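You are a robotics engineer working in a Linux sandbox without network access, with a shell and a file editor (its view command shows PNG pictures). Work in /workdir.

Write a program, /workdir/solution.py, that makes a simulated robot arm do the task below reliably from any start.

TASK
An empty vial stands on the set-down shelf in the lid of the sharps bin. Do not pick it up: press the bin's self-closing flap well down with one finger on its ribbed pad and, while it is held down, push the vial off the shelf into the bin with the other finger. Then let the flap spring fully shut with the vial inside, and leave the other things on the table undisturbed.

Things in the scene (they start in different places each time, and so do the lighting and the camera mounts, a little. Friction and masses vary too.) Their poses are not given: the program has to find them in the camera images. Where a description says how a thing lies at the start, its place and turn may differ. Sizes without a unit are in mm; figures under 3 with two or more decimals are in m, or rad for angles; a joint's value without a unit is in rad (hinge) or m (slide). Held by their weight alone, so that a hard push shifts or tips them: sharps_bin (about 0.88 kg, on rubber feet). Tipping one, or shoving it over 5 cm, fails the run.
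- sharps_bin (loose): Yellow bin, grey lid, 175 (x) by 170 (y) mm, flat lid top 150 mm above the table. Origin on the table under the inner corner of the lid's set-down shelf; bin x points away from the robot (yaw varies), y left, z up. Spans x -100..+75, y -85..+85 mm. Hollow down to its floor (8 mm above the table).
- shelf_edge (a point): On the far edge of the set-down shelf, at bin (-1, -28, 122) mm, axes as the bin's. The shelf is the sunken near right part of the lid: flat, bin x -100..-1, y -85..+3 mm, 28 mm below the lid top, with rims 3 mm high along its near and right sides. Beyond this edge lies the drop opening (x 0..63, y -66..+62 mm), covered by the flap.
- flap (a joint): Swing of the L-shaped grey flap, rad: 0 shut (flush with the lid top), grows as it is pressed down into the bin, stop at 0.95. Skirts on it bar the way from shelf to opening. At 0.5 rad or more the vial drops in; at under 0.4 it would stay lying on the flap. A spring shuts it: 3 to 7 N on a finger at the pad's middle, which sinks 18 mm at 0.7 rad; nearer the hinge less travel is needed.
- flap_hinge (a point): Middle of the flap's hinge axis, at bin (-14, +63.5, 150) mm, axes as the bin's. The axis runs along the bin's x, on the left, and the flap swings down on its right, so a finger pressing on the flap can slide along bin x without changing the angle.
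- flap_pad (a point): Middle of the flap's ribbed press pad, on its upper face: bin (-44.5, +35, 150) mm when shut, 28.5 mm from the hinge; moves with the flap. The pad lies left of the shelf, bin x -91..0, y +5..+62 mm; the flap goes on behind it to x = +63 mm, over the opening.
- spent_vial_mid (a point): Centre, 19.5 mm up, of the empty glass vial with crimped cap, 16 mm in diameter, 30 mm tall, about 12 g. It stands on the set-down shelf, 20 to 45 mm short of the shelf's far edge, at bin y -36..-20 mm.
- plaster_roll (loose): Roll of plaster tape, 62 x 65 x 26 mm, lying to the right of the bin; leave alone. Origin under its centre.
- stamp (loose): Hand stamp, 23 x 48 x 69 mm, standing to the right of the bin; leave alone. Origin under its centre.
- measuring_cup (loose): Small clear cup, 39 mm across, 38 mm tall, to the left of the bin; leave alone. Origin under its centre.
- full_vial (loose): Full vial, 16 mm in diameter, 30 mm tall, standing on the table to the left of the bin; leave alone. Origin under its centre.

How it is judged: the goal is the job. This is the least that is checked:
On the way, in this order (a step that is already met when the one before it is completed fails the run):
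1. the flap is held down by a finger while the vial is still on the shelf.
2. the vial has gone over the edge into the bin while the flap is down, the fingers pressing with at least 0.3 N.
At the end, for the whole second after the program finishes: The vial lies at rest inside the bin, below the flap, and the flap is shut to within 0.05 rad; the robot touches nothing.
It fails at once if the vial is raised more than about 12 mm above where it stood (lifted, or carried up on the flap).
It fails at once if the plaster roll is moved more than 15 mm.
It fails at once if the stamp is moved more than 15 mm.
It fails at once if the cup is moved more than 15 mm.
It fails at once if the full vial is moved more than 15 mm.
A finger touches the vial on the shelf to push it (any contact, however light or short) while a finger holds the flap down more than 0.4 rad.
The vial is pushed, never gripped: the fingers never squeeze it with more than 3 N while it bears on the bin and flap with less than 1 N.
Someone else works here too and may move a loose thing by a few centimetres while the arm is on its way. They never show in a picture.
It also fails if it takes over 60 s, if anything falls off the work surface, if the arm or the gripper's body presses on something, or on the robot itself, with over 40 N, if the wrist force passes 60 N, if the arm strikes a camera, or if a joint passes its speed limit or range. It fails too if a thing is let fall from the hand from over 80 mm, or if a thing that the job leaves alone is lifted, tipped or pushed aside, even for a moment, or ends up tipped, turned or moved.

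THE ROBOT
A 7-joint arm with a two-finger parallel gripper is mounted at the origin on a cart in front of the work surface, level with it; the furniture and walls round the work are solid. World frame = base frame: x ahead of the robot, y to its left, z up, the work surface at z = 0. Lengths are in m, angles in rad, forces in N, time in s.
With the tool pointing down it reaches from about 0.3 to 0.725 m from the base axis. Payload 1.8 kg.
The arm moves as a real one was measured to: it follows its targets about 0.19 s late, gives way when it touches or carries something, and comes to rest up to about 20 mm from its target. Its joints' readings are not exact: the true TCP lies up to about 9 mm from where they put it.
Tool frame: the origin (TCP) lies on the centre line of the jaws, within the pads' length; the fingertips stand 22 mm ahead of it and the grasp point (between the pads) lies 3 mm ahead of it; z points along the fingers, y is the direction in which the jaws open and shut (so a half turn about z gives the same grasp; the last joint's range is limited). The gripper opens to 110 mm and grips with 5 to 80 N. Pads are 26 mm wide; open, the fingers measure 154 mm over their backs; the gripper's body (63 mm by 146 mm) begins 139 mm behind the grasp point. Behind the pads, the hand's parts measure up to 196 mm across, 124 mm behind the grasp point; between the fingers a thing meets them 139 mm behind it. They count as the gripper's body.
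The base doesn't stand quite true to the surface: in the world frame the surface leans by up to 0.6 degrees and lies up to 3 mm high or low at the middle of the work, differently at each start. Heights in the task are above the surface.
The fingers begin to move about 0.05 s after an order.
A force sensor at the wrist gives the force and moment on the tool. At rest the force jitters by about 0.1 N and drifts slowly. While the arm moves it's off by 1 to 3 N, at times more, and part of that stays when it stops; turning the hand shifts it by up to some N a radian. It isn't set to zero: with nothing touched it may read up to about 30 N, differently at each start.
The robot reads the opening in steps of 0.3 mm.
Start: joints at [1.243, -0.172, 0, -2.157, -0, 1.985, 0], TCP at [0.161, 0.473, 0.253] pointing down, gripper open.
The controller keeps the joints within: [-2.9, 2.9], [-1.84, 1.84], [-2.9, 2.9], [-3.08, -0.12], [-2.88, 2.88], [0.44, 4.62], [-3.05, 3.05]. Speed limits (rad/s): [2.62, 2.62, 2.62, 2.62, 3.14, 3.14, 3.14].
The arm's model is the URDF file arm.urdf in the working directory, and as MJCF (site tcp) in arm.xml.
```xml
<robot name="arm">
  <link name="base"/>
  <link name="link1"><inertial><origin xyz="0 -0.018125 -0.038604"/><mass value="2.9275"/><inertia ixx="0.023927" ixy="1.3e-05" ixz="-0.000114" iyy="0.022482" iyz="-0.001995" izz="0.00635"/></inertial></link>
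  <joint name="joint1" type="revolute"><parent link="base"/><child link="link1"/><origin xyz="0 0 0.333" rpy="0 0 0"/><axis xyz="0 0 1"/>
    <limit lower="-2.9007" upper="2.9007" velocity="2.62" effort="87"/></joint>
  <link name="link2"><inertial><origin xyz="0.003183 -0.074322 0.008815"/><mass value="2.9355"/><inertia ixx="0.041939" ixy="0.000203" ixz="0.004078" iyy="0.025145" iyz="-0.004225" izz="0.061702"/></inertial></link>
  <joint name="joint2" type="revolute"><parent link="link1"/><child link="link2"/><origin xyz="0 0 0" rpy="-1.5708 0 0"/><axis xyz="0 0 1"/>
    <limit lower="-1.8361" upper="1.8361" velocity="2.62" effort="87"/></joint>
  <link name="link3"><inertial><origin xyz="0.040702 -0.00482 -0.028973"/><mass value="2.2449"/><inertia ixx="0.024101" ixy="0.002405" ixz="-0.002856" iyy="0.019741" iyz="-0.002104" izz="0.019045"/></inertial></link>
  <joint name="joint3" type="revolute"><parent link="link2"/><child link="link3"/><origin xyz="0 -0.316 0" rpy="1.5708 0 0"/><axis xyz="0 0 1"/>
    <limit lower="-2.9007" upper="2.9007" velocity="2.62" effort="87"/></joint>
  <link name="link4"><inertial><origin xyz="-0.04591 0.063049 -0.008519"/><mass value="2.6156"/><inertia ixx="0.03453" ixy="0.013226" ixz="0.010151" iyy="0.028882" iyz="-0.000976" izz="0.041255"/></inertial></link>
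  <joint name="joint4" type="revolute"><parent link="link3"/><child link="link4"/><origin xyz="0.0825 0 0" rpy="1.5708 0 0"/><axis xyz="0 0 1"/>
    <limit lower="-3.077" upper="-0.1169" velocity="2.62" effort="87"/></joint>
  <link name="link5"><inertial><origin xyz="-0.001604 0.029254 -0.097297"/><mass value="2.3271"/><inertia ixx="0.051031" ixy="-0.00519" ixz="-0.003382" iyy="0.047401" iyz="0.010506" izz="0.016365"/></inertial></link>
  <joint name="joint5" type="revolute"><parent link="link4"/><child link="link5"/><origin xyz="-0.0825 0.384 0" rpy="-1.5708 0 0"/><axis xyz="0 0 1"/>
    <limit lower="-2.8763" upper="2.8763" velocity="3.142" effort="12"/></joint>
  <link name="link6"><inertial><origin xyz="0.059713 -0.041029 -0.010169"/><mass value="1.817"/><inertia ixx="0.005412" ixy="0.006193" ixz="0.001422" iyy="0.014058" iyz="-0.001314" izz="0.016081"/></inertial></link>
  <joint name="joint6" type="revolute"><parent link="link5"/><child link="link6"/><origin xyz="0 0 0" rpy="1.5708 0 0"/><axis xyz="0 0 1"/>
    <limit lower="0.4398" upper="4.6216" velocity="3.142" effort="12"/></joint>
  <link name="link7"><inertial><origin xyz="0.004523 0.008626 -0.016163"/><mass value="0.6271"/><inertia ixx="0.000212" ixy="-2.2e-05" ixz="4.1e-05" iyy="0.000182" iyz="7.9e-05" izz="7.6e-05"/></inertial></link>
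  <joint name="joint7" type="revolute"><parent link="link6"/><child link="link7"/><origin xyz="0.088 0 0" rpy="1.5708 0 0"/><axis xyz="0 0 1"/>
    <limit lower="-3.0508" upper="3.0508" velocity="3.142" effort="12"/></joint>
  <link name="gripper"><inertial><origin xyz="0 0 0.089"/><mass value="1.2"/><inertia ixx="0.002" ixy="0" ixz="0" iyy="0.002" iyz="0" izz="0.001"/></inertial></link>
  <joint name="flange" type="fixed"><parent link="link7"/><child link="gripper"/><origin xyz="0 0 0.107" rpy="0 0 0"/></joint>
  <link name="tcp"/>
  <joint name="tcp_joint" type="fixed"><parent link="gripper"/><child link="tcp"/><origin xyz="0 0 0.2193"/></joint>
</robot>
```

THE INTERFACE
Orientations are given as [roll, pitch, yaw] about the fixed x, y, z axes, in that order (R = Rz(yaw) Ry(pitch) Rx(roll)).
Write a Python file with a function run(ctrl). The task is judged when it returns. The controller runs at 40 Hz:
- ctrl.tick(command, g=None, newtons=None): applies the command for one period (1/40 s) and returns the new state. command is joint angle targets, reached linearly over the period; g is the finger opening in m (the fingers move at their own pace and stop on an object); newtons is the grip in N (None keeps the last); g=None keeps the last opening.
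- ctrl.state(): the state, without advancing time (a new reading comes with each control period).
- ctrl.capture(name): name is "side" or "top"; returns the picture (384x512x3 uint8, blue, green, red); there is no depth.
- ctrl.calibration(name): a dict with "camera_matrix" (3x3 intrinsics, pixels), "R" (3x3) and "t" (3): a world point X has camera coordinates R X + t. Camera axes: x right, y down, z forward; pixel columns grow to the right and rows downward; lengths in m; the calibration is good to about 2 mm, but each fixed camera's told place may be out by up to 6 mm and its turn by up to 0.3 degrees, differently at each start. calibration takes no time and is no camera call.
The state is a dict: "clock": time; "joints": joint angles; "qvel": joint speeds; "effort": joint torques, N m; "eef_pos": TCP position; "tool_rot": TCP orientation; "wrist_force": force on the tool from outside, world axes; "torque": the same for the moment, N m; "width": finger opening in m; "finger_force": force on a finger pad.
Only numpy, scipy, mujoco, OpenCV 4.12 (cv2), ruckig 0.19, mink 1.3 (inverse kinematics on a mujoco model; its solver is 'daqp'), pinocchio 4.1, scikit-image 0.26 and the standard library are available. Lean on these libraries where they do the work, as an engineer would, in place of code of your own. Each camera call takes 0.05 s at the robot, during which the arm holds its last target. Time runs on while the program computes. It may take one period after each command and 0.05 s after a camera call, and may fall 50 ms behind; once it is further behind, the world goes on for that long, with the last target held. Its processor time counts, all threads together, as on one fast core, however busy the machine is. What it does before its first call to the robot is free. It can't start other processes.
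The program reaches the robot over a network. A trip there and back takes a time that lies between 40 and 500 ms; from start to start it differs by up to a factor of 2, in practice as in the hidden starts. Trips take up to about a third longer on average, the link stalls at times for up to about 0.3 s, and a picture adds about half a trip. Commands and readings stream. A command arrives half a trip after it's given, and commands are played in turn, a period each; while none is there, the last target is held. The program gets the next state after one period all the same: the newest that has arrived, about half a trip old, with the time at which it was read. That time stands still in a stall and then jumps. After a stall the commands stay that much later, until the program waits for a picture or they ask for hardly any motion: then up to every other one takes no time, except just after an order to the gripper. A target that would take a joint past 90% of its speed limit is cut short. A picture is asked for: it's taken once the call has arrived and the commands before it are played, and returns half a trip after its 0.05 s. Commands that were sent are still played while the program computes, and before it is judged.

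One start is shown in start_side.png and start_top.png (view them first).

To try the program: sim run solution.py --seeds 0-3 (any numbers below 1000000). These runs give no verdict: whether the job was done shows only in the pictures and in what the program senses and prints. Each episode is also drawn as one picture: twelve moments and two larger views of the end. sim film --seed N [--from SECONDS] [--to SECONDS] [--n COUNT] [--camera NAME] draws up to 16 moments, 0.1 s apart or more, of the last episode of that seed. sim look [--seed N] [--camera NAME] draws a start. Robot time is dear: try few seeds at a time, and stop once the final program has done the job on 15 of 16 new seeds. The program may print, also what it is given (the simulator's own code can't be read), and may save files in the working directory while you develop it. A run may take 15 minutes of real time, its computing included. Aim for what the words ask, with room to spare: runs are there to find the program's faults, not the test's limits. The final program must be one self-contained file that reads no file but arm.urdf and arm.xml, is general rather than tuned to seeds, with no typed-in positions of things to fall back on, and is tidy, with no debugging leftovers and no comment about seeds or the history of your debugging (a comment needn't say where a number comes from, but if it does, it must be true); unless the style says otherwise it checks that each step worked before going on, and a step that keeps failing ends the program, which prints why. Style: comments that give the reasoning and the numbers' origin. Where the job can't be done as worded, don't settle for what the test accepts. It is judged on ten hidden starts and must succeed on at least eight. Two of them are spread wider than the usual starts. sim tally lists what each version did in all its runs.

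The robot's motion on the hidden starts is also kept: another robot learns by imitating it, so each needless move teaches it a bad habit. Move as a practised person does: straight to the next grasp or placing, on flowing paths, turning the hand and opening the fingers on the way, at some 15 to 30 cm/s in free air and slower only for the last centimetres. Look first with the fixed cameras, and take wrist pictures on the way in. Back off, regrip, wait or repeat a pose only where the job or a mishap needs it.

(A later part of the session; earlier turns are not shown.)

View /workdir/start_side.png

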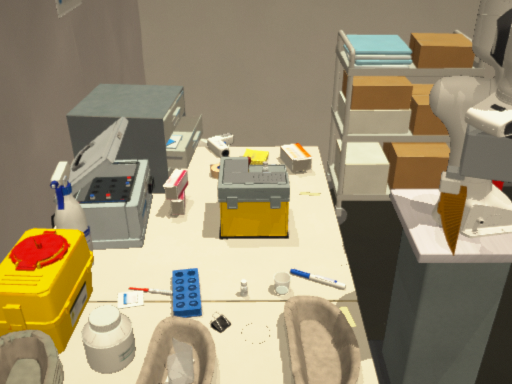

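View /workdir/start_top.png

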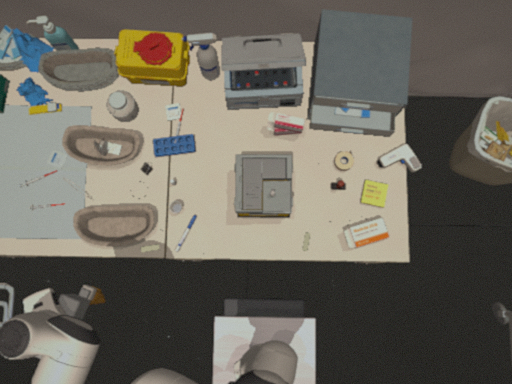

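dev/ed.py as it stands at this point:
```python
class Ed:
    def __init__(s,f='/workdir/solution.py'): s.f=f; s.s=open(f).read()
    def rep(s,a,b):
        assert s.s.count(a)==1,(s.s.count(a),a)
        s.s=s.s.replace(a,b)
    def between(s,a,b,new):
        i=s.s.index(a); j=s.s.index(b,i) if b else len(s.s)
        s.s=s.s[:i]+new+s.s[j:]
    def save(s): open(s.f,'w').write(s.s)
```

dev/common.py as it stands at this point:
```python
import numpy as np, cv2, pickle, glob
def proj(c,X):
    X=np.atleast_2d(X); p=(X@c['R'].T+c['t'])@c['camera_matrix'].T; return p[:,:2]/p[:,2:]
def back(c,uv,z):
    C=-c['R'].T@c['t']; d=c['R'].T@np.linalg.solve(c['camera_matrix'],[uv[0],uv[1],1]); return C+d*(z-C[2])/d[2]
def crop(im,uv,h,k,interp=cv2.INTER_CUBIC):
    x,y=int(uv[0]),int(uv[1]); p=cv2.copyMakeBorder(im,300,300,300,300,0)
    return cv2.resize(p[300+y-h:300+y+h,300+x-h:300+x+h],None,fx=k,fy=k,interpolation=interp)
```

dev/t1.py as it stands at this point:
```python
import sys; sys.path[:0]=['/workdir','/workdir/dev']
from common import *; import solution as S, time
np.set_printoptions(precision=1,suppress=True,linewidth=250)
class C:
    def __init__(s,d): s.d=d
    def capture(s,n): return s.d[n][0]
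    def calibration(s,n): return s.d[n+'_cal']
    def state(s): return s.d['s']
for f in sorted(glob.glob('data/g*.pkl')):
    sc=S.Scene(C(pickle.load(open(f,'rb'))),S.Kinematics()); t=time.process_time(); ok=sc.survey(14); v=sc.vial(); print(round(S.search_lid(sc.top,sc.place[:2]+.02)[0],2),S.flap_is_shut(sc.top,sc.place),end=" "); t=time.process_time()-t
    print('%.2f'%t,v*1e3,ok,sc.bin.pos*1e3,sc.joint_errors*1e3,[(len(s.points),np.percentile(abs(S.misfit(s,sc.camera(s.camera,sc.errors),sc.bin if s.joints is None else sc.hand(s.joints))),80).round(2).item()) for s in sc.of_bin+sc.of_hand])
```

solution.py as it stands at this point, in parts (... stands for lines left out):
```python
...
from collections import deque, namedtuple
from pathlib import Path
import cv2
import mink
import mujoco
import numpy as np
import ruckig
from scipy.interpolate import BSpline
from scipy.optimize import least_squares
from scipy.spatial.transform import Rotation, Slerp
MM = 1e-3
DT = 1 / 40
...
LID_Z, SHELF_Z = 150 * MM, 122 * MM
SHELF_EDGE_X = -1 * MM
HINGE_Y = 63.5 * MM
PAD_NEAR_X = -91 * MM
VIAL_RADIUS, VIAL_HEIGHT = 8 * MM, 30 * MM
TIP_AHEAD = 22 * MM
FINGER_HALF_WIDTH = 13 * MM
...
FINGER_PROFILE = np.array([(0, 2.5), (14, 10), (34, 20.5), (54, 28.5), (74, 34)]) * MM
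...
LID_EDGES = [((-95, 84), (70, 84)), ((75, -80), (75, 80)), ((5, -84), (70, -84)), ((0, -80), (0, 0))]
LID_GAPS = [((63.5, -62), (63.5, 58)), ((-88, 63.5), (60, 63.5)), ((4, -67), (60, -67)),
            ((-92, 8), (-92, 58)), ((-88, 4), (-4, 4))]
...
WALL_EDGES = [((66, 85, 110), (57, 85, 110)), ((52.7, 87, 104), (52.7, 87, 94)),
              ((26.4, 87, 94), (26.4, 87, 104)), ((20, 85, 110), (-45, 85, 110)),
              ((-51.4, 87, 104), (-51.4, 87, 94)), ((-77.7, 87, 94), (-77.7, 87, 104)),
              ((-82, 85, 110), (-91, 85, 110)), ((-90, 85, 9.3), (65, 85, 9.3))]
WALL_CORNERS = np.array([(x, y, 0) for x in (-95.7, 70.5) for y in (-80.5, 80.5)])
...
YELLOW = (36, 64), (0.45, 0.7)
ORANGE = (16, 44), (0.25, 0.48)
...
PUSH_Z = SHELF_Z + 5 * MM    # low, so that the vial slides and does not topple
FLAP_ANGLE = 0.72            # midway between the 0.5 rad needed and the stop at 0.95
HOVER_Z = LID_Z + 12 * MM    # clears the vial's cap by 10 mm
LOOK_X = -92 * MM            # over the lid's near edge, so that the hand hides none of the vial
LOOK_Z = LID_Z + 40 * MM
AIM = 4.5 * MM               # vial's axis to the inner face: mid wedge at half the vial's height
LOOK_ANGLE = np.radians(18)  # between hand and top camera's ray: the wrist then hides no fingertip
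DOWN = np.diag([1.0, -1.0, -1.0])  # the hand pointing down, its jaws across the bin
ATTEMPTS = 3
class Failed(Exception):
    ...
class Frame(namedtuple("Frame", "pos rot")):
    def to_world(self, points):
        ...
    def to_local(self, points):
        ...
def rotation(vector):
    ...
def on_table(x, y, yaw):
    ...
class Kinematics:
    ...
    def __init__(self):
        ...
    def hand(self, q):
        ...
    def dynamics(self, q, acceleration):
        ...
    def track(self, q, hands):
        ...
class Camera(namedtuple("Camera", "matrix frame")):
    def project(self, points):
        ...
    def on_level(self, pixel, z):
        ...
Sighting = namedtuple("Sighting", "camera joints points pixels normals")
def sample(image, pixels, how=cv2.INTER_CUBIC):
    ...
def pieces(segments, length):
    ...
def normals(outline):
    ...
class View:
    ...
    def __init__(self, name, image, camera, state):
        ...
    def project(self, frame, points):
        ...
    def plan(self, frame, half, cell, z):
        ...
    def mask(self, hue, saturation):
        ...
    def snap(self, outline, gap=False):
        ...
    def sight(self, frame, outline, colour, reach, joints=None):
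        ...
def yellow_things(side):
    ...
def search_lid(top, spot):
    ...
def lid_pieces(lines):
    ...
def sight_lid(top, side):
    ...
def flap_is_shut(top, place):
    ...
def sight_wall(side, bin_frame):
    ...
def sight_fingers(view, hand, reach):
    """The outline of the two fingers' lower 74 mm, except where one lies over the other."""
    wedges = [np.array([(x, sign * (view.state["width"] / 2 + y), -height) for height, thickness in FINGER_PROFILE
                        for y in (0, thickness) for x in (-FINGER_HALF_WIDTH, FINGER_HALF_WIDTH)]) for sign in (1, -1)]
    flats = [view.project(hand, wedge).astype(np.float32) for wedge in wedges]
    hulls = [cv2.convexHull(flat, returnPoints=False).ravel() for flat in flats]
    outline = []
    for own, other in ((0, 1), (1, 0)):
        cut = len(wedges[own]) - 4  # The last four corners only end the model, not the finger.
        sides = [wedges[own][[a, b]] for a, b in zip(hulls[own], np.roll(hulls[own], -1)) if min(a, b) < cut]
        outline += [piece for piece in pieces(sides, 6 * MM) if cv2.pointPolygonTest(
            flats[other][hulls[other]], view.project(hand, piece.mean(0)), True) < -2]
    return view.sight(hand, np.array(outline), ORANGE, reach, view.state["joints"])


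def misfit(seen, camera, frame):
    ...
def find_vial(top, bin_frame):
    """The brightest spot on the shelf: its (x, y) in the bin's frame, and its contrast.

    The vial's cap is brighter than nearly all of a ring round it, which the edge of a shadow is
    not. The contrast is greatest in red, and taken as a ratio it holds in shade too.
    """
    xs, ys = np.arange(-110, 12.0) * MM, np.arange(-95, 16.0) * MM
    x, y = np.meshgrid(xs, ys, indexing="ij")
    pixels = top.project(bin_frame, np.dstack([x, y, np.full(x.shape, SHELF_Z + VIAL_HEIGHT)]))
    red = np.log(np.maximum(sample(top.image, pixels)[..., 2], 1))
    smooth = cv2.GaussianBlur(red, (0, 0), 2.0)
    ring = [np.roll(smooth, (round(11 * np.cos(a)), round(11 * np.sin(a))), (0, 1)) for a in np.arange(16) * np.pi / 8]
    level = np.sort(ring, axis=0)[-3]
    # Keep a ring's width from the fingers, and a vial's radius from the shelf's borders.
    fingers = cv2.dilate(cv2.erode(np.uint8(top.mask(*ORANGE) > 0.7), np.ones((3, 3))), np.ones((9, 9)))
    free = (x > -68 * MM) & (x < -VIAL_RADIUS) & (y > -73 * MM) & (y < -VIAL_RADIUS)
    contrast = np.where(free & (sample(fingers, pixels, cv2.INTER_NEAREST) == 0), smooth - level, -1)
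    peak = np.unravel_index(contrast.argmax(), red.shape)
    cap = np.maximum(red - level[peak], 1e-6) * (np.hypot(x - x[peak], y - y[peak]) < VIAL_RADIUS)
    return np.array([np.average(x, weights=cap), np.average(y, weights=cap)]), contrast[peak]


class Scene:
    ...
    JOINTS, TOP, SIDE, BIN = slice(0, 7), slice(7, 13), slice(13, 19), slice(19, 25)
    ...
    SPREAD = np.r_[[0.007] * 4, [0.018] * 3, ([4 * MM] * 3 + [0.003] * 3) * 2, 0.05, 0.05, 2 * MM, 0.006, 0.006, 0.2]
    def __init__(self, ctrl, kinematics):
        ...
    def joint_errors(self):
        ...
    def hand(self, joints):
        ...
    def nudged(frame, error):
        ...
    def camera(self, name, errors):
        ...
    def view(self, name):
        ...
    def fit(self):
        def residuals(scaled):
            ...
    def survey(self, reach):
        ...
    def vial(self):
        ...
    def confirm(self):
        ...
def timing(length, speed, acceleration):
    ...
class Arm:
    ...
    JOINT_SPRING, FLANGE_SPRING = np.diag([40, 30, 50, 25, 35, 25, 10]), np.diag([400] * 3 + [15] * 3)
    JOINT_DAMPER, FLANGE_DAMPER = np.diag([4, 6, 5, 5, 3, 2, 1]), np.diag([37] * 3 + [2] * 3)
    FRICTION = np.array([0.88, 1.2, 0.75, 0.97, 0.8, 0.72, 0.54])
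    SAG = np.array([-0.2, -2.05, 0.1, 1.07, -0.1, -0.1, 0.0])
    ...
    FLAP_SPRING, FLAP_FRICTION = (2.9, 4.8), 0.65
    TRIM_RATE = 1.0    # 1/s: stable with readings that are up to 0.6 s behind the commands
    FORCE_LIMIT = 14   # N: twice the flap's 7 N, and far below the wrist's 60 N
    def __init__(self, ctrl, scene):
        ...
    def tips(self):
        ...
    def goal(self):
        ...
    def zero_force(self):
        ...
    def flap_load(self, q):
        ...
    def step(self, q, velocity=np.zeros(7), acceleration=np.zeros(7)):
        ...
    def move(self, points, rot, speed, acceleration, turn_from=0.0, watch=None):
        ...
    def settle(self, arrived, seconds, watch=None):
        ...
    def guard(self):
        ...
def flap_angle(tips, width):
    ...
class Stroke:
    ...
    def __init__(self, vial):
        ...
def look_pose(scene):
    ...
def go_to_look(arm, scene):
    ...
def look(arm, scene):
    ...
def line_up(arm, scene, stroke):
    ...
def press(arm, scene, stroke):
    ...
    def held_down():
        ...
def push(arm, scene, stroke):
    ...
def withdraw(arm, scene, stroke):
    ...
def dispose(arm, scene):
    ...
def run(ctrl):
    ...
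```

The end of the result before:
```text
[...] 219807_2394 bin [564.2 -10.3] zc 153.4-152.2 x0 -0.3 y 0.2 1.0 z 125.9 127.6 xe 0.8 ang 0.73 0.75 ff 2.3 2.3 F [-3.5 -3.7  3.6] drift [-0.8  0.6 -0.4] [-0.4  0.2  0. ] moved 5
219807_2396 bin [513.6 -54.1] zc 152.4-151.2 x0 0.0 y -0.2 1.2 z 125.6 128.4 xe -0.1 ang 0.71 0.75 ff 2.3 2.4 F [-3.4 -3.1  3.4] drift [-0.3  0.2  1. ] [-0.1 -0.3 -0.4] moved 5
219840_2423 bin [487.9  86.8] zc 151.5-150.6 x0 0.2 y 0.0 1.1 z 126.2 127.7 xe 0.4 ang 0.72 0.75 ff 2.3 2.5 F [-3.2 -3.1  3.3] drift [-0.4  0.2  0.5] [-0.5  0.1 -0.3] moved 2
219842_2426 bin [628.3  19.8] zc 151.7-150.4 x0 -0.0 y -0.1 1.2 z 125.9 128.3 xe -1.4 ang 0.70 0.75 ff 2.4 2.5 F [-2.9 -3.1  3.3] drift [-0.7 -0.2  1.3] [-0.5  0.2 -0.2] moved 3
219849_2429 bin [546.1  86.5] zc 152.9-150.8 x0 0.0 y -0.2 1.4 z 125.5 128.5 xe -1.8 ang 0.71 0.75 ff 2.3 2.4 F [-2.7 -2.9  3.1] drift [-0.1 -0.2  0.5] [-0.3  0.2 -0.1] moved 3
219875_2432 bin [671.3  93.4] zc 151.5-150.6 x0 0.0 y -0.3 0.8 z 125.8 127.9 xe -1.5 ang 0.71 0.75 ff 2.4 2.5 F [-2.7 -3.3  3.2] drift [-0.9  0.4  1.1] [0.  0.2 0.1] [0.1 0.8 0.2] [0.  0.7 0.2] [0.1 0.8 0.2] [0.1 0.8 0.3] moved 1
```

```bash
cd /workdir; python dev/replay.py runs/219875* runs/219807_2394* runs/219840*; cp /tmp/b.png /tmp/c.png; python dev/show.py runs/219875* 300
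```

View /tmp/c.png

View /tmp/a.png

```text
runs/219875_2432.pkl
   [670.9  94.6  -0.1] 0.255 [ 1.3 -0.   1.2 -0.4  5.7 -8.4  0.9] [('top', 26, 0.25), ('side', 28, 0.19), ('top', 37, 0.26), ('side', 26, 0.17)] True vial [-27.7 -27.7] 0.270 shut True
   [671.2  93.    0.5] 0.256 [ 0.2  2.2 -0.5 -0.3 10.7 -5.3 34.5] [('top', 46, 0.37), ('side', 41, 0.28), ('top', 36, 0.26), ('side', 26, 0.2)] True vial [-27.8 -27.4] 0.264 shut True
   [671.3  93.4   0.3] 0.256 [ 0.9  2.9  0.  -3.9  9.   2.5 39.4] [('side', 35, 0.31), ('side', 26, 0.21)] 
   [671.2  93.4   0.3] 0.256 [ 1.7  2.9 -1.4 -3.4 10.6  1.5 38.4] [('top', 48, 0.5), ('side', 41, 0.3), ('top', 36, 0.26), ('side', 26, 0.23)] True vial [ -8.9 -45. ] 0.158 shut True
   [670.9  93.   -0.3] 0.256 [ 1.6  3.  -1.3 -4.6 12.8  2.1 35.5] [('side', 39, 0.34), ('side', 26, 0.17)] 
   [671.3  93.4  -0.2] 0.256 [ 2.   3.5 -1.5 -3.6 12.   2.7 34.2] [('top', 50, 0.36), ('side', 61, 0.25), ('top', 37, 0.3), ('side', 26, 0.21)] True vial [ -8.9 -45. ] 0.149 shut True
   [671.3  93.2  -0.4] 0.256 [ 2.1  3.8 -1.6 -4.  12.4  2.8 33.8] [('side', 38, 0.32), ('side', 26, 0.15)] 
   [671.4  93.6  -0.5] 0.257 [ 2.8  4.1 -2.2 -3.4 12.3  3.  33.1] [('top', 51, 0.4), ('side', 63, 0.34), ('top', 36, 0.28), ('side', 26, 0.22)] True vial [ -8.7 -45.1] 0.141 shut True
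runs/219807_2394.pkl
   [565.8  -5.5   0.2] -0.246 [ 0.9  0.8  0.5  0.7 11.5  2.2 -3.9] [('top', 27, 0.35), ('side', 28, 0.21), ('top', 37, 0.17), ('side', 27, 0.19)] True vial [-30.9 -33.5] 0.253 shut True
   [565.  -10.4   0.6] -0.247 [ 0.2  2.7  0.2 -0.4 15.7 -8.3 23.9] [('top', 44, 0.35), ('side', 20, 1.28), ('top', 36, 0.21), ('side', 27, 0.24)] True vial [-31.1 -33.5] 0.243 shut True
   [564.2 -10.3   1.2] -0.247 [ 2.8 -2.  -2.1 -3.5 13.4 -5.4 21.8] [('side', 39, 0.31), ('side', 27, 0.24)] 
   [564.5  -9.7   1.6] -0.243 [ 2.7 -2.7 -2.1 -3.4 15.9 -7.  22.2] [('top', 43, 0.18), ('side', 19, 0.28), ('top', 36, 0.21), ('side', 27, 0.23)] True vial [ -6.6 -64.1] 0.060 shut True
runs/219840_2423.pkl
   [489.2  88.6  -1.2] -0.326 [  1.1  -4.5   1.2   2.2   1.5 -12.6   0.6] [('top', 27, 0.44), ('side', 27, 0.27), ('top', 37, 0.35), ('side', 27, 0.17)] True vial [-41.2 -20. ] 0.319 shut True
   [487.7  86.9  -0.5] -0.326 [  2.4  -4.5  -1.2  -0.1   7.7 -10.6  25.4] [('top', 52, 0.27), ('side', 14, 0.34), ('top', 36, 0.38), ('side', 27, 0.24)] True vial [-41.4 -20.2] 0.316 shut True
   [487.9  86.8  -0.1] -0.326 [ 3.6 -4.3 -2.  -1.2  6.2 -7.3 27.5] [('side', 38, 0.15), ('side', 27, 0.17)] 
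   [487.8  87.1  -0.1] -0.322 [  1.9  -3.2  -0.1   0.2   6.8 -10.2  27.5] [('top', 51, 0.31), ('side', 17, 0.14), ('top', 37, 0.43), ('side', 27, 0.37)] True vial [-22.3 -30. ] 0.023 shut True
0 [ 1.3 -0.   1.2 -0.4  5.7 -8.4  0.9] [670.9  94.6  -0.1] 255.82391295979434 None
106 [ 0.2  2.2 -0.5 -0.3 10.7 -5.3 34.5] [671.2  93.    0.5] 256.3284668068657 None
156 [ 0.9  2.9  0.  -3.9  9.   2.5 39.4] [671.3  93.4   0.3] 255.3659356606784 None
374 [ 1.7  2.9 -1.4 -3.4 10.6  1.5 38.4] [671.2  93.4   0.3] 255.27487707359276 None
424 [ 1.6  3.  -1.3 -4.6 12.8  2.1 35.5] [670.9  93.   -0.3] 255.10698844808078 None
622 [ 2.   3.5 -1.5 -3.6 12.   2.7 34.2] [671.3  93.4  -0.2] 255.15579171041364 None
672 [ 2.1  3.8 -1.6 -4.  12.4  2.8 33.8] [671.3  93.2  -0.4] 255.03479407372708 None
869 [ 2.8  4.1 -2.2 -3.4 12.3  3.  33.1] [671.4  93.6  -0.5] 256.26124234995325 None
[('line_up', 106), ('press', 156), ('push', 207), ('withdraw', 283), ('line_up', 374), ('press', 424), ('push', 477), ('withdraw', 531), ('line_up', 622), ('press', 672), ('push', 724), ('withdraw', 778)]
[-58.8   5.9 127. ] 0.057702120722714856
```

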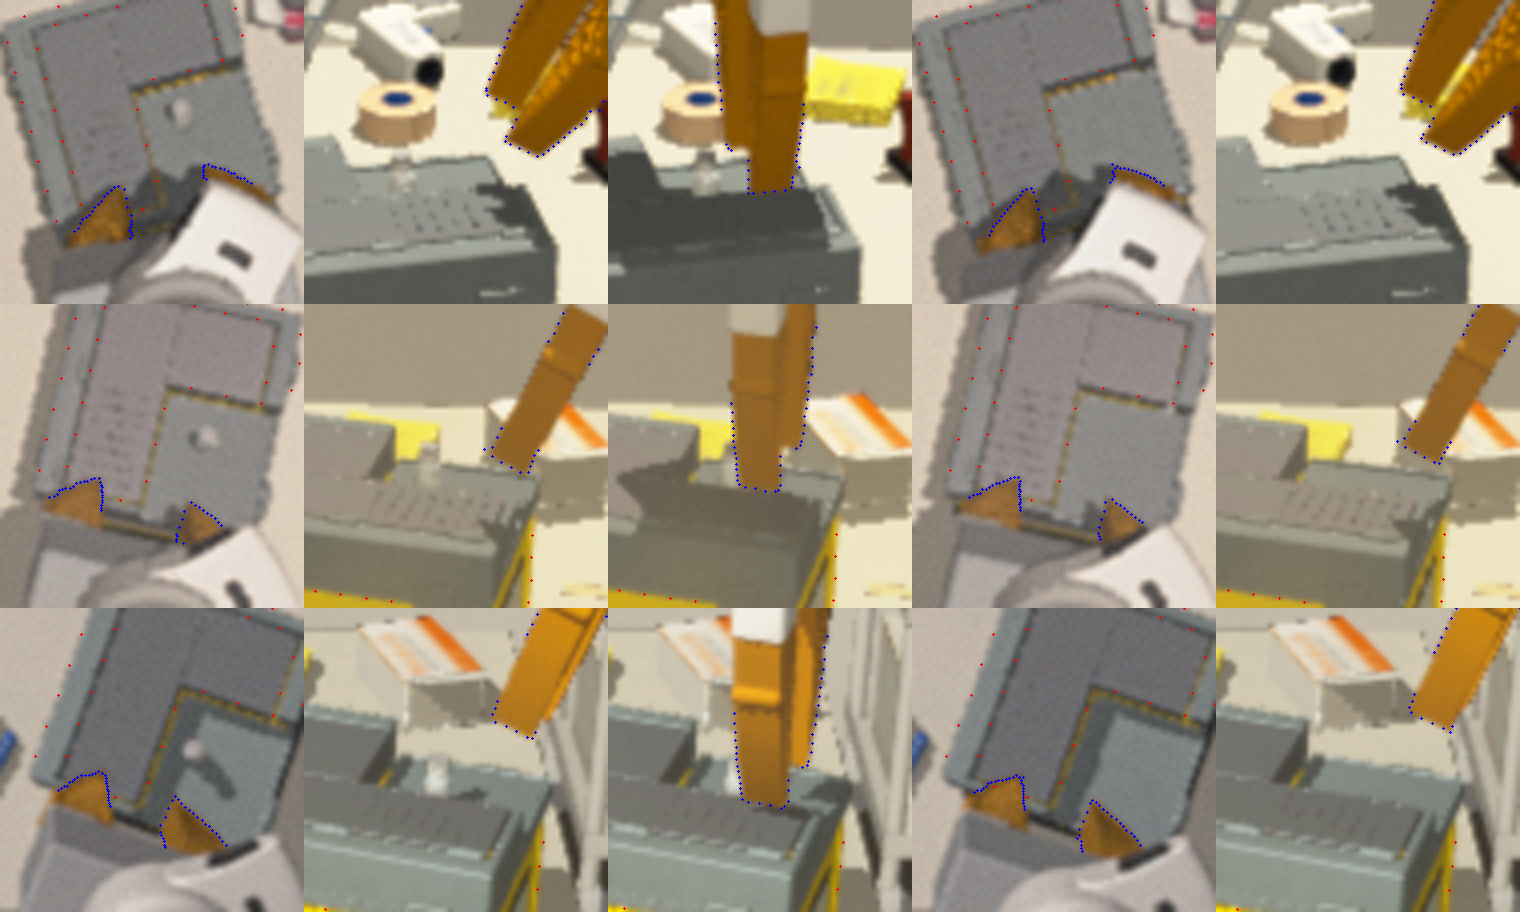

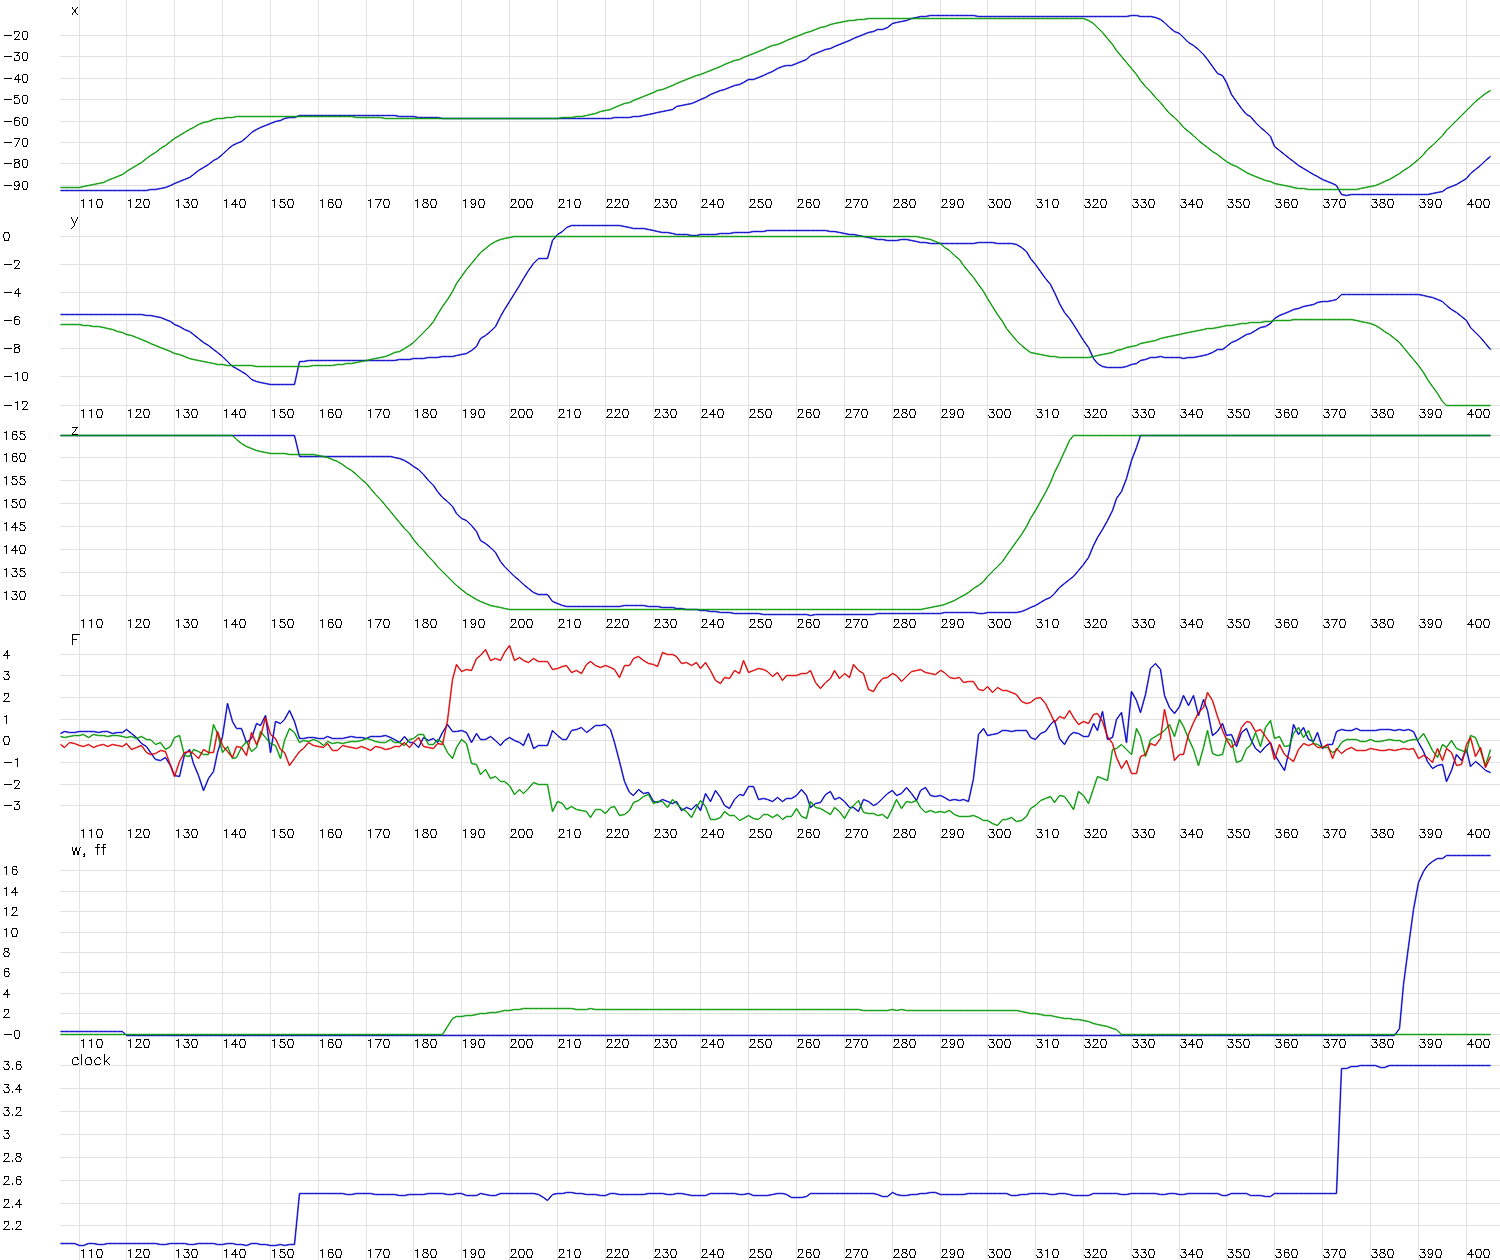

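```bash
cd /workdir/dev; python - <<'E'
from ed import Ed
e=Ed()
e.rep("""    red = np.log(np.maximum(sample(top.image, pixels)[..., 2], 1))
""","""    blue, _, red = cv2.split(sample(top.image, pixels))
    red = np.log(np.maximum(np.minimum(red, 1.2 * blue), 1))
""")
e.rep("""not. The contrast is greatest in red, and taken as a ratio it holds in shade too.
""","""not. The contrast is greatest in red, and taken as a ratio it holds in shade too. Red counts
    only as far as blue goes with it, as the bin's yellow inside may shine through the gaps.
""")
e.rep("""Keep a ring's width from the fingers, and a vial's radius from the shelf's borders.""","""Keep clear of the fingers and of the shelf's borders.""")
e.rep("(x < -VIAL_RADIUS) & (y > -73 * MM) & (y < -VIAL_RADIUS)","(x < -10 * MM) & (y > -73 * MM) & (y < -8 * MM)")
e.between("        outline += [piece for piece in pieces(sides","    return view.sight(hand",'''        parts = pieces(sides, 6 * MM)
        flat, shape = view.project(hand, parts), flats[other][hulls[other]]
        # A piece counts if it is outside the other finger and has free background beyond it.
        outline += [part for part, middle, n in zip(parts, flat.mean(1), normals(flat))
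                    if max(cv2.pointPolygonTest(shape, middle + d * n, True) for d in (0.2, 2.5)) < 0]
''')
e.save()
E
cd ..; python dev/t1.py | cut -c1-40; python dev/replay.py runs/* old/2195*; python - <<'E'
import sys; sys.path[:0]=['/workdir','/workdir/dev']
from common import *
ims=[]
for fn in sorted(glob.glob('runs/*')+glob.glob('old/*')):
    L=pickle.load(open(fn,'rb')); T=[im for n,im,s,k in L['pics'] if n=='top']
    ims.append(np.uint8(np.clip(128+(T[-1].astype(float)-T[0])*1.0,0,255))[90:270,110:420])
while len(ims)%5: ims.append(ims[0]*0)
cv2.imwrite('/tmp/a.png',np.vstack([np.hstack(ims[i:i+5]) for i in range(0,len(ims),5)]))
E
```

View /tmp/a.png

```text
1.96 True 0.49 [-35.4 -29.9] True [591.4
2.32 True 0.53 [-41.6 -30.6] True [476.8
2.37 True 0.46 [-22.2 -20.5] True [628. 
2.25 True 0.48 [-29.1 -23.6] True [559.7
2.21 True 0.70 [-41.2 -29.5] True [589.5
2.29 True 0.43 [-28.  -27.8] True [615.3
2.22 True 0.42 [-19.  -25.9] True [571.2
2.31 True 0.51 [-35.5 -20.8] True [596. 
2.07 True 0.51 [-22.1 -30.7] True [540.8
2.06 True 0.43 [-26.  -21.9] True [515.9
runs/219804_2389.pkl
   [571.3   8.7   1.1] -0.084 [ 3.5  3.2  3.6 -3.4  3.6 -9.2 -0.8] [('top', 28, 0.34), ('side', 27, 0.27), ('top', 36, 0.61), ('side', 23, 0.16)] True vial [-19.  -25.9] 0.180 shut True
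   [572.3   9.7   2.4] -0.086 [-0.3  4.8  1.2 -3.4 13.1  2.1 36.2] [('top', 42, 0.22), ('side', 34, 0.27), ('top', 35, 0.68), ('side', 23, 0.18)] True vial [-19.2 -25.7] 0.187 shut True
   [572.  10.   3.] -0.086 [ 2.7 -0.3 -1.5 -6.9 12.2  5.4 32.6] [('side', 37, 0.24), ('side', 23, 0.14)] 
   [572.1   9.7   2.9] -0.084 [ 3.   0.1 -3.  -6.1 15.1  4.  31.6] [('top', 35, 0.38), ('side', 36, 0.32), ('top', 35, 0.68), ('side', 23, 0.15)] True vial [-63.4 -61.1] 0.011 shut True
runs/219806_2391.pkl
   [540.7 123.5   0.4] 0.204 [  1.3  -2.2   1.   -0.7   8.2 -16.5  -2. ] [('top', 27, 0.3), ('side', 27, 0.24), ('top', 37, 0.5), ('side', 26, 0.15)] True vial [-22.1 -30.7] 0.272 shut True
   [543.  124.    1.2] 0.202 [-1.9  0.5 -4.2 -0.3 17.5 -7.2 21.2] [('top', 53, 0.4), ('side', 39, 0.38), ('top', 37, 0.45), ('side', 26, 0.19)] True vial [-22.1 -30.6] 0.269 shut True
   [543.7 123.9   1.2] 0.202 [-0.1  3.  -5.6 -0.3 16.4 -3.2 26.4] [('side', 39, 0.3), ('side', 26, 0.18)] 
   [544.1 124.2   1.8] 0.205 [ 0.   2.7 -8.   0.3 18.9 -3.9 23.4] [('top', 47, 0.28), ('side', 42, 0.34), ('top', 37, 0.46), ('side', 26, 0.22)] True vial [-14.1  -8.9] 0.024 shut True
runs/219807_2394.pkl
   [565.8  -5.5   0.2] -0.246 [ 0.9  0.8  0.5  0.7 11.5  2.2 -3.9] [('top', 27, 0.35), ('side', 28, 0.21), ('top', 37, 0.17), ('side', 27, 0.19)] True vial [-30.9 -33.5] 0.253 shut True
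   [563.9  -8.8   0. ] -0.247 [ 2.7  2.3  1.7 -0.5 12.6 -9.2  3.7] [('top', 44, 0.65), ('side', 45, 0.35), ('top', 36, 0.21), ('side', 27, 0.19)] True vial [-31.1 -33.5] 0.243 shut True
   [563.8  -9.9   0.9] -0.247 [ 1.2 -0.5  1.3 -1.6 11.4 -7.9 15.5] [('side', 41, 0.37), ('side', 27, 0.22)] 
   [564.5  -9.6   1.4] -0.243 [ 2.5 -2.5 -1.5 -3.4 15.5 -6.8 21.2] [('top', 43, 0.2), ('side', 38, 0.43), ('top', 36, 0.19), ('side', 27, 0.23)] True vial [-10.1  -8.2] 0.032 shut True
runs/219807_2396.pkl
   [515.9 -49.4  -1. ] 0.190 [-0.9 -0.2 -1.3  2.   6.  -2.4 -7.3] [('top', 27, 0.37), ('side', 27, 0.17), ('top', 37, 0.24), ('side', 26, 0.22)] True vial [-25.9 -21.9] 0.212 shut True
   [513.4 -53.7  -0.6] 0.191 [ 1.8  1.3 -4.   0.1 14.  -7.5 28.6] [('top', 42, 0.28), ('side', 41, 0.33), ('top', 37, 0.27), ('side', 27, 0.24)] True vial [-25.8 -22. ] 0.212 shut True
   [513.5 -54.   -0.1] 0.191 [ 1.8  2.6 -4.1  0.1 14.2 -5.2 34. ] [('side', 36, 0.38), ('side', 27, 0.2)] 
   [513.5 -53.4   0.6] 0.194 [ 2.2  2.6 -6.2  1.2 17.5 -7.2 31.4] [('top', 48, 0.2), ('side', 40, 0.33), ('top', 36, 0.23), ('side', 26, 0.23)] True vial [-16.8 -66.8] 0.023 shut True
runs/219840_2423.pkl
   [489.2  88.6  -1.2] -0.326 [  1.1  -4.5   1.2   2.2   1.5 -12.6   0.6] [('top', 27, 0.44), ('side', 27, 0.27), ('top', 37, 0.35), ('side', 27, 0.17)] True vial [-41.2 -20. ] 0.319 shut True
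   [487.4  87.1  -0.6] -0.326 [  2.9  -4.2  -0.8  -0.    7.  -10.9  23. ] [('top', 52, 0.31), ('side', 36, 0.21), ('top', 36, 0.38), ('side', 27, 0.27)] True vial [-41.4 -20.2] 0.316 shut True
   [487.7  86.8  -0.5] -0.326 [ 2.9 -3.6 -0.4 -1.   6.  -8.1 25.9] [('side', 39, 0.2), ('side', 27, 0.19)] 
   [487.8  87.2  -0.5] -0.323 [  1.7  -2.5   1.2   0.3   5.8 -10.3  26.9] [('top', 52, 0.3), ('side', 36, 0.19), ('top', 37, 0.4), ('side', 27, 0.32)] True vial [-22.3 -30. ] 0.023 shut True
runs/219842_2426.pkl
   [628.2  22.6  -0.1] -0.223 [ 1.1 -0.1  0.8  1.   8.3  0.2 -6.3] [('top', 27, 0.44), ('side', 27, 0.22), ('top', 36, 0.56), ('side', 27, 0.13)] True vial [-34.1 -32.5] 0.094 shut True
   [627.5  20.    0.5] -0.222 [ 0.1  4.9  0.8  1.  10.1 -6.8  5.4] [('top', 46, 0.46), ('side', 41, 0.4), ('top', 35, 0.58), ('side', 27, 0.25)] True vial [-34.1 -32.6] 0.088 shut True
   [628.1  19.6   0.3] -0.222 [-3.6  7.2  4.6 -0.3 11.6 -1.9 11.5] [('side', 42, 0.35), ('side', 27, 0.22)] 
   [628.2  19.5   0.7] -0.214 [-2.5  5.3  2.2 -2.3 14.7 -0.7 15.6] [('top', 47, 0.38), ('side', 48, 0.33), ('top', 36, 0.57), ('side', 27, 0.29)] True vial [-13.6 -53.1] 0.018 shut True
runs/219849_2429.pkl
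   [544.9  88.5   0.4] -0.165 [ 0.2 -2.4 -0.1 -0.1 12.5 -6.5  2.6] [('top', 27, 0.27), ('side', 27, 0.25), ('top', 37, 0.4), ('side', 23, 0.12)] True vial [-41.9 -19.4] 0.165 shut True
   [545.9  86.1   1.1] -0.164 [-3.3  0.8 -1.7  0.7 20.4 -8.7 28. ] [('top', 47, 0.3), ('side', 35, 0.25), ('top', 36, 0.47), ('side', 23, 0.17)] True vial [-41.7 -19.1] 0.170 shut True
   [546.1  87.    0.8] -0.164 [-0.6  0.8 -2.5 -2.6 20.  -1.8 22.9] [('side', 36, 0.28), ('side', 23, 0.17)] 
   [546.3  86.8   0.7] -0.161 [ 0.1  1.5 -4.1 -2.1 21.5 -2.3 23.8] [('top', 48, 0.2), ('side', 35, 0.27), ('top', 37, 0.48), ('side', 23, 0.18)] True vial [-18.6  -7.6] 0.027 shut True
runs/219875_2432.pkl
   [670.9  94.6  -0.1] 0.255 [ 1.3 -0.   1.2 -0.4  5.7 -8.4  0.9] [('top', 26, 0.25), ('side', 28, 0.19), ('top', 37, 0.26), ('side', 26, 0.17)] True vial [-27.7 -27.7] 0.270 shut True
   [671.2  93.    0.5] 0.256 [ 0.2  2.2 -0.5 -0.3 10.7 -5.3 34.5] [('top', 46, 0.37), ('side', 41, 0.28), ('top', 36, 0.26), ('side', 26, 0.2)] True vial [-27.8 -27.4] 0.264 shut True
   [671.3  93.4   0.2] 0.256 [ 0.6  3.   0.2 -4.   9.8  2.4 38.8] [('side', 37, 0.31), ('side', 26, 0.21)] 
   [671.2  93.4   0.1] 0.257 [ 1.5  3.  -1.2 -3.5 11.3  1.8 37.6] [('top', 48, 0.44), ('side', 41, 0.32), ('top', 36, 0.27), ('side', 26, 0.19)] True vial [-10.8 -60.5] 0.065 shut True
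   [670.9  93.   -0.3] 0.257 [ 1.6  2.9 -1.4 -4.7 12.8  2.1 35.5] [('side', 38, 0.33), ('side', 26, 0.19)] 
   [671.2  93.4  -0.2] 0.255 [ 2.3  3.3 -1.9 -3.9 12.4  2.7 34.3] [('top', 50, 0.36), ('side', 60, 0.32), ('top', 37, 0.28), ('side', 26, 0.21)] True vial [-10.7 -60.4] 0.061 shut True
   [671.2  93.1  -0.5] 0.255 [ 2.3  3.5 -2.  -4.3 13.   2.7 33.5] [('side', 38, 0.31), ('side', 26, 0.15)] 
   [671.4  93.5  -0.4] 0.257 [ 2.9  3.8 -2.5 -3.7 12.8  3.  32.8] [('top', 49, 0.38), ('side', 63, 0.34), ('top', 36, 0.29), ('side', 26, 0.22)] True vial [-10.6 -58.8] 0.063 shut True
old/219545_2130.pkl
   [571.3   8.7   1.1] -0.084 [ 3.5  3.2  3.6 -3.4  3.6 -9.2 -0.8] [('top', 28, 0.34), ('side', 27, 0.27), ('top', 36, 0.61), ('side', 23, 0.16)] True vial [-19.  -25.9] 0.180 shut True
   [572.2   9.4   1.7] -0.084 [-1.4  7.3  2.1 -0.3 13.4 -2.3 38.1] [('top', 37, 0.27), ('side', 30, 0.27), ('top', 36, 0.67), ('side', 23, 0.16)] True vial [-19.1 -25.7] 0.188 shut True
   [572.7   9.1   1.7] -0.083 [-0.9  7.5  0.4 -0.7 15.  -0.8 37. ] [('top', 34, 0.28), ('side', 36, 0.26), ('top', 35, 0.71), ('side', 23, 0.18)] True vial [-19.2 -25.7] 0.181 shut True
   [572.8   9.    1.7] -0.084 [-0.6  7.8 -0.4 -0.7 15.8 -0.  35.8] [('top', 36, 0.27), ('side', 36, 0.25), ('top', 35, 0.65), ('side', 23, 0.15)] True vial [-19.4 -25.7] 0.174 shut True
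old/219552_2129.pkl
   [596.   83.4   1.1] -0.187 [ 0.6  1.5  0.5 -2.2  8.4 -0.5  3.6] [('top', 27, 0.41), ('side', 27, 0.2), ('top', 37, 0.48), ('side', 26, 0.19)] True vial [-35.5 -20.8] 0.217 shut True
   [595.   80.9   1.5] -0.187 [ 0.7  4.4 -1.2 -1.2 14.3 -3.9 27.9] [('top', 47, 0.49), ('side', 35, 0.29), ('top', 37, 0.45), ('side', 26, 0.27)] True vial [-35.5 -21. ] 0.222 shut True
   [594.7  81.8   1.6] -0.187 [ 4.2  5.2 -2.9 -4.4 11.   3.4 28.3] [('side', 38, 0.24), ('side', 27, 0.18)] 
   [596.   82.3   1.7] -0.189 [ 5.1  4.9 -4.6 -4.1 13.8  2.8 29.6] [('top', 46, 0.28), ('side', 36, 0.33), ('top', 37, 0.48), ('side', 25, 0.16)] True vial [-36.2 -33. ] 0.016 shut True
old/219553_2128.pkl
   [476.7   1.6   0.8] 0.059 [ 1.1 -1.4  1.  -1.4 10.5 -8.4  6.8] [('top', 27, 0.37), ('side', 27, 0.23), ('top', 37, 0.51), ('side', 23, 0.26)] True vial [-41.6 -30.6] 0.136 shut True
   [477.6   0.4  -0.6] 0.057 [  1.4   4.   -4.6   4.1  17.  -10.   32.4] [('top', 38, 0.4), ('side', 40, 0.31), ('top', 37, 0.53), ('side', 23, 0.27)] True vial [-41.6 -30.3] 0.133 shut True
   [476.7   0.3   0. ] 0.057 [  2.3   3.4  -5.5   6.6  17.7 -14.9  29.6] [('side', 38, 0.3), ('side', 23, 0.25)] 
   [477.4   0.9  -0.1] 0.058 [  1.3   2.2  -4.8   4.3  18.3 -11.2  30.1] [('top', 37, 0.45), ('side', 40, 0.31), ('top', 37, 0.55), ('side', 23, 0.26)] True vial [-44.3 -52.8] 0.016 shut True
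old/219553_2132.pkl
   [589.4  -3.2  -0.4] -0.152 [ 1.4 -2.   1.3  1.2  6.  -5.7 -1.7] [('top', 28, 0.45), ('side', 27, 0.2), ('top', 37, 0.24), ('side', 23, 0.18)] True vial [-41.2 -29.5] 0.297 shut True
   [590.   -7.7   0.3] -0.151 [-1.  -0.5 -1.3 -0.1  8.7 -9.3 34.8] [('top', 40, 0.4), ('side', 33, 0.39), ('top', 37, 0.33), ('side', 26, 0.21)] True vial [-41.3 -29.5] 0.300 shut True
   [589.9  -7.1   0.3] -0.151 [ 0.6 -1.7 -1.3 -5.7  7.8  0.3 32.7] [('side', 39, 0.34), ('side', 26, 0.22)] 
   [590.5  -6.5   0.2] -0.150 [ 0.1 -0.1 -2.2 -3.3 13.1 -3.5 33.6] [('top', 42, 0.51), ('side', 36, 0.44), ('top', 37, 0.25), ('side', 25, 0.2)] True vial [-12.7 -29.2] 0.018 shut True
```

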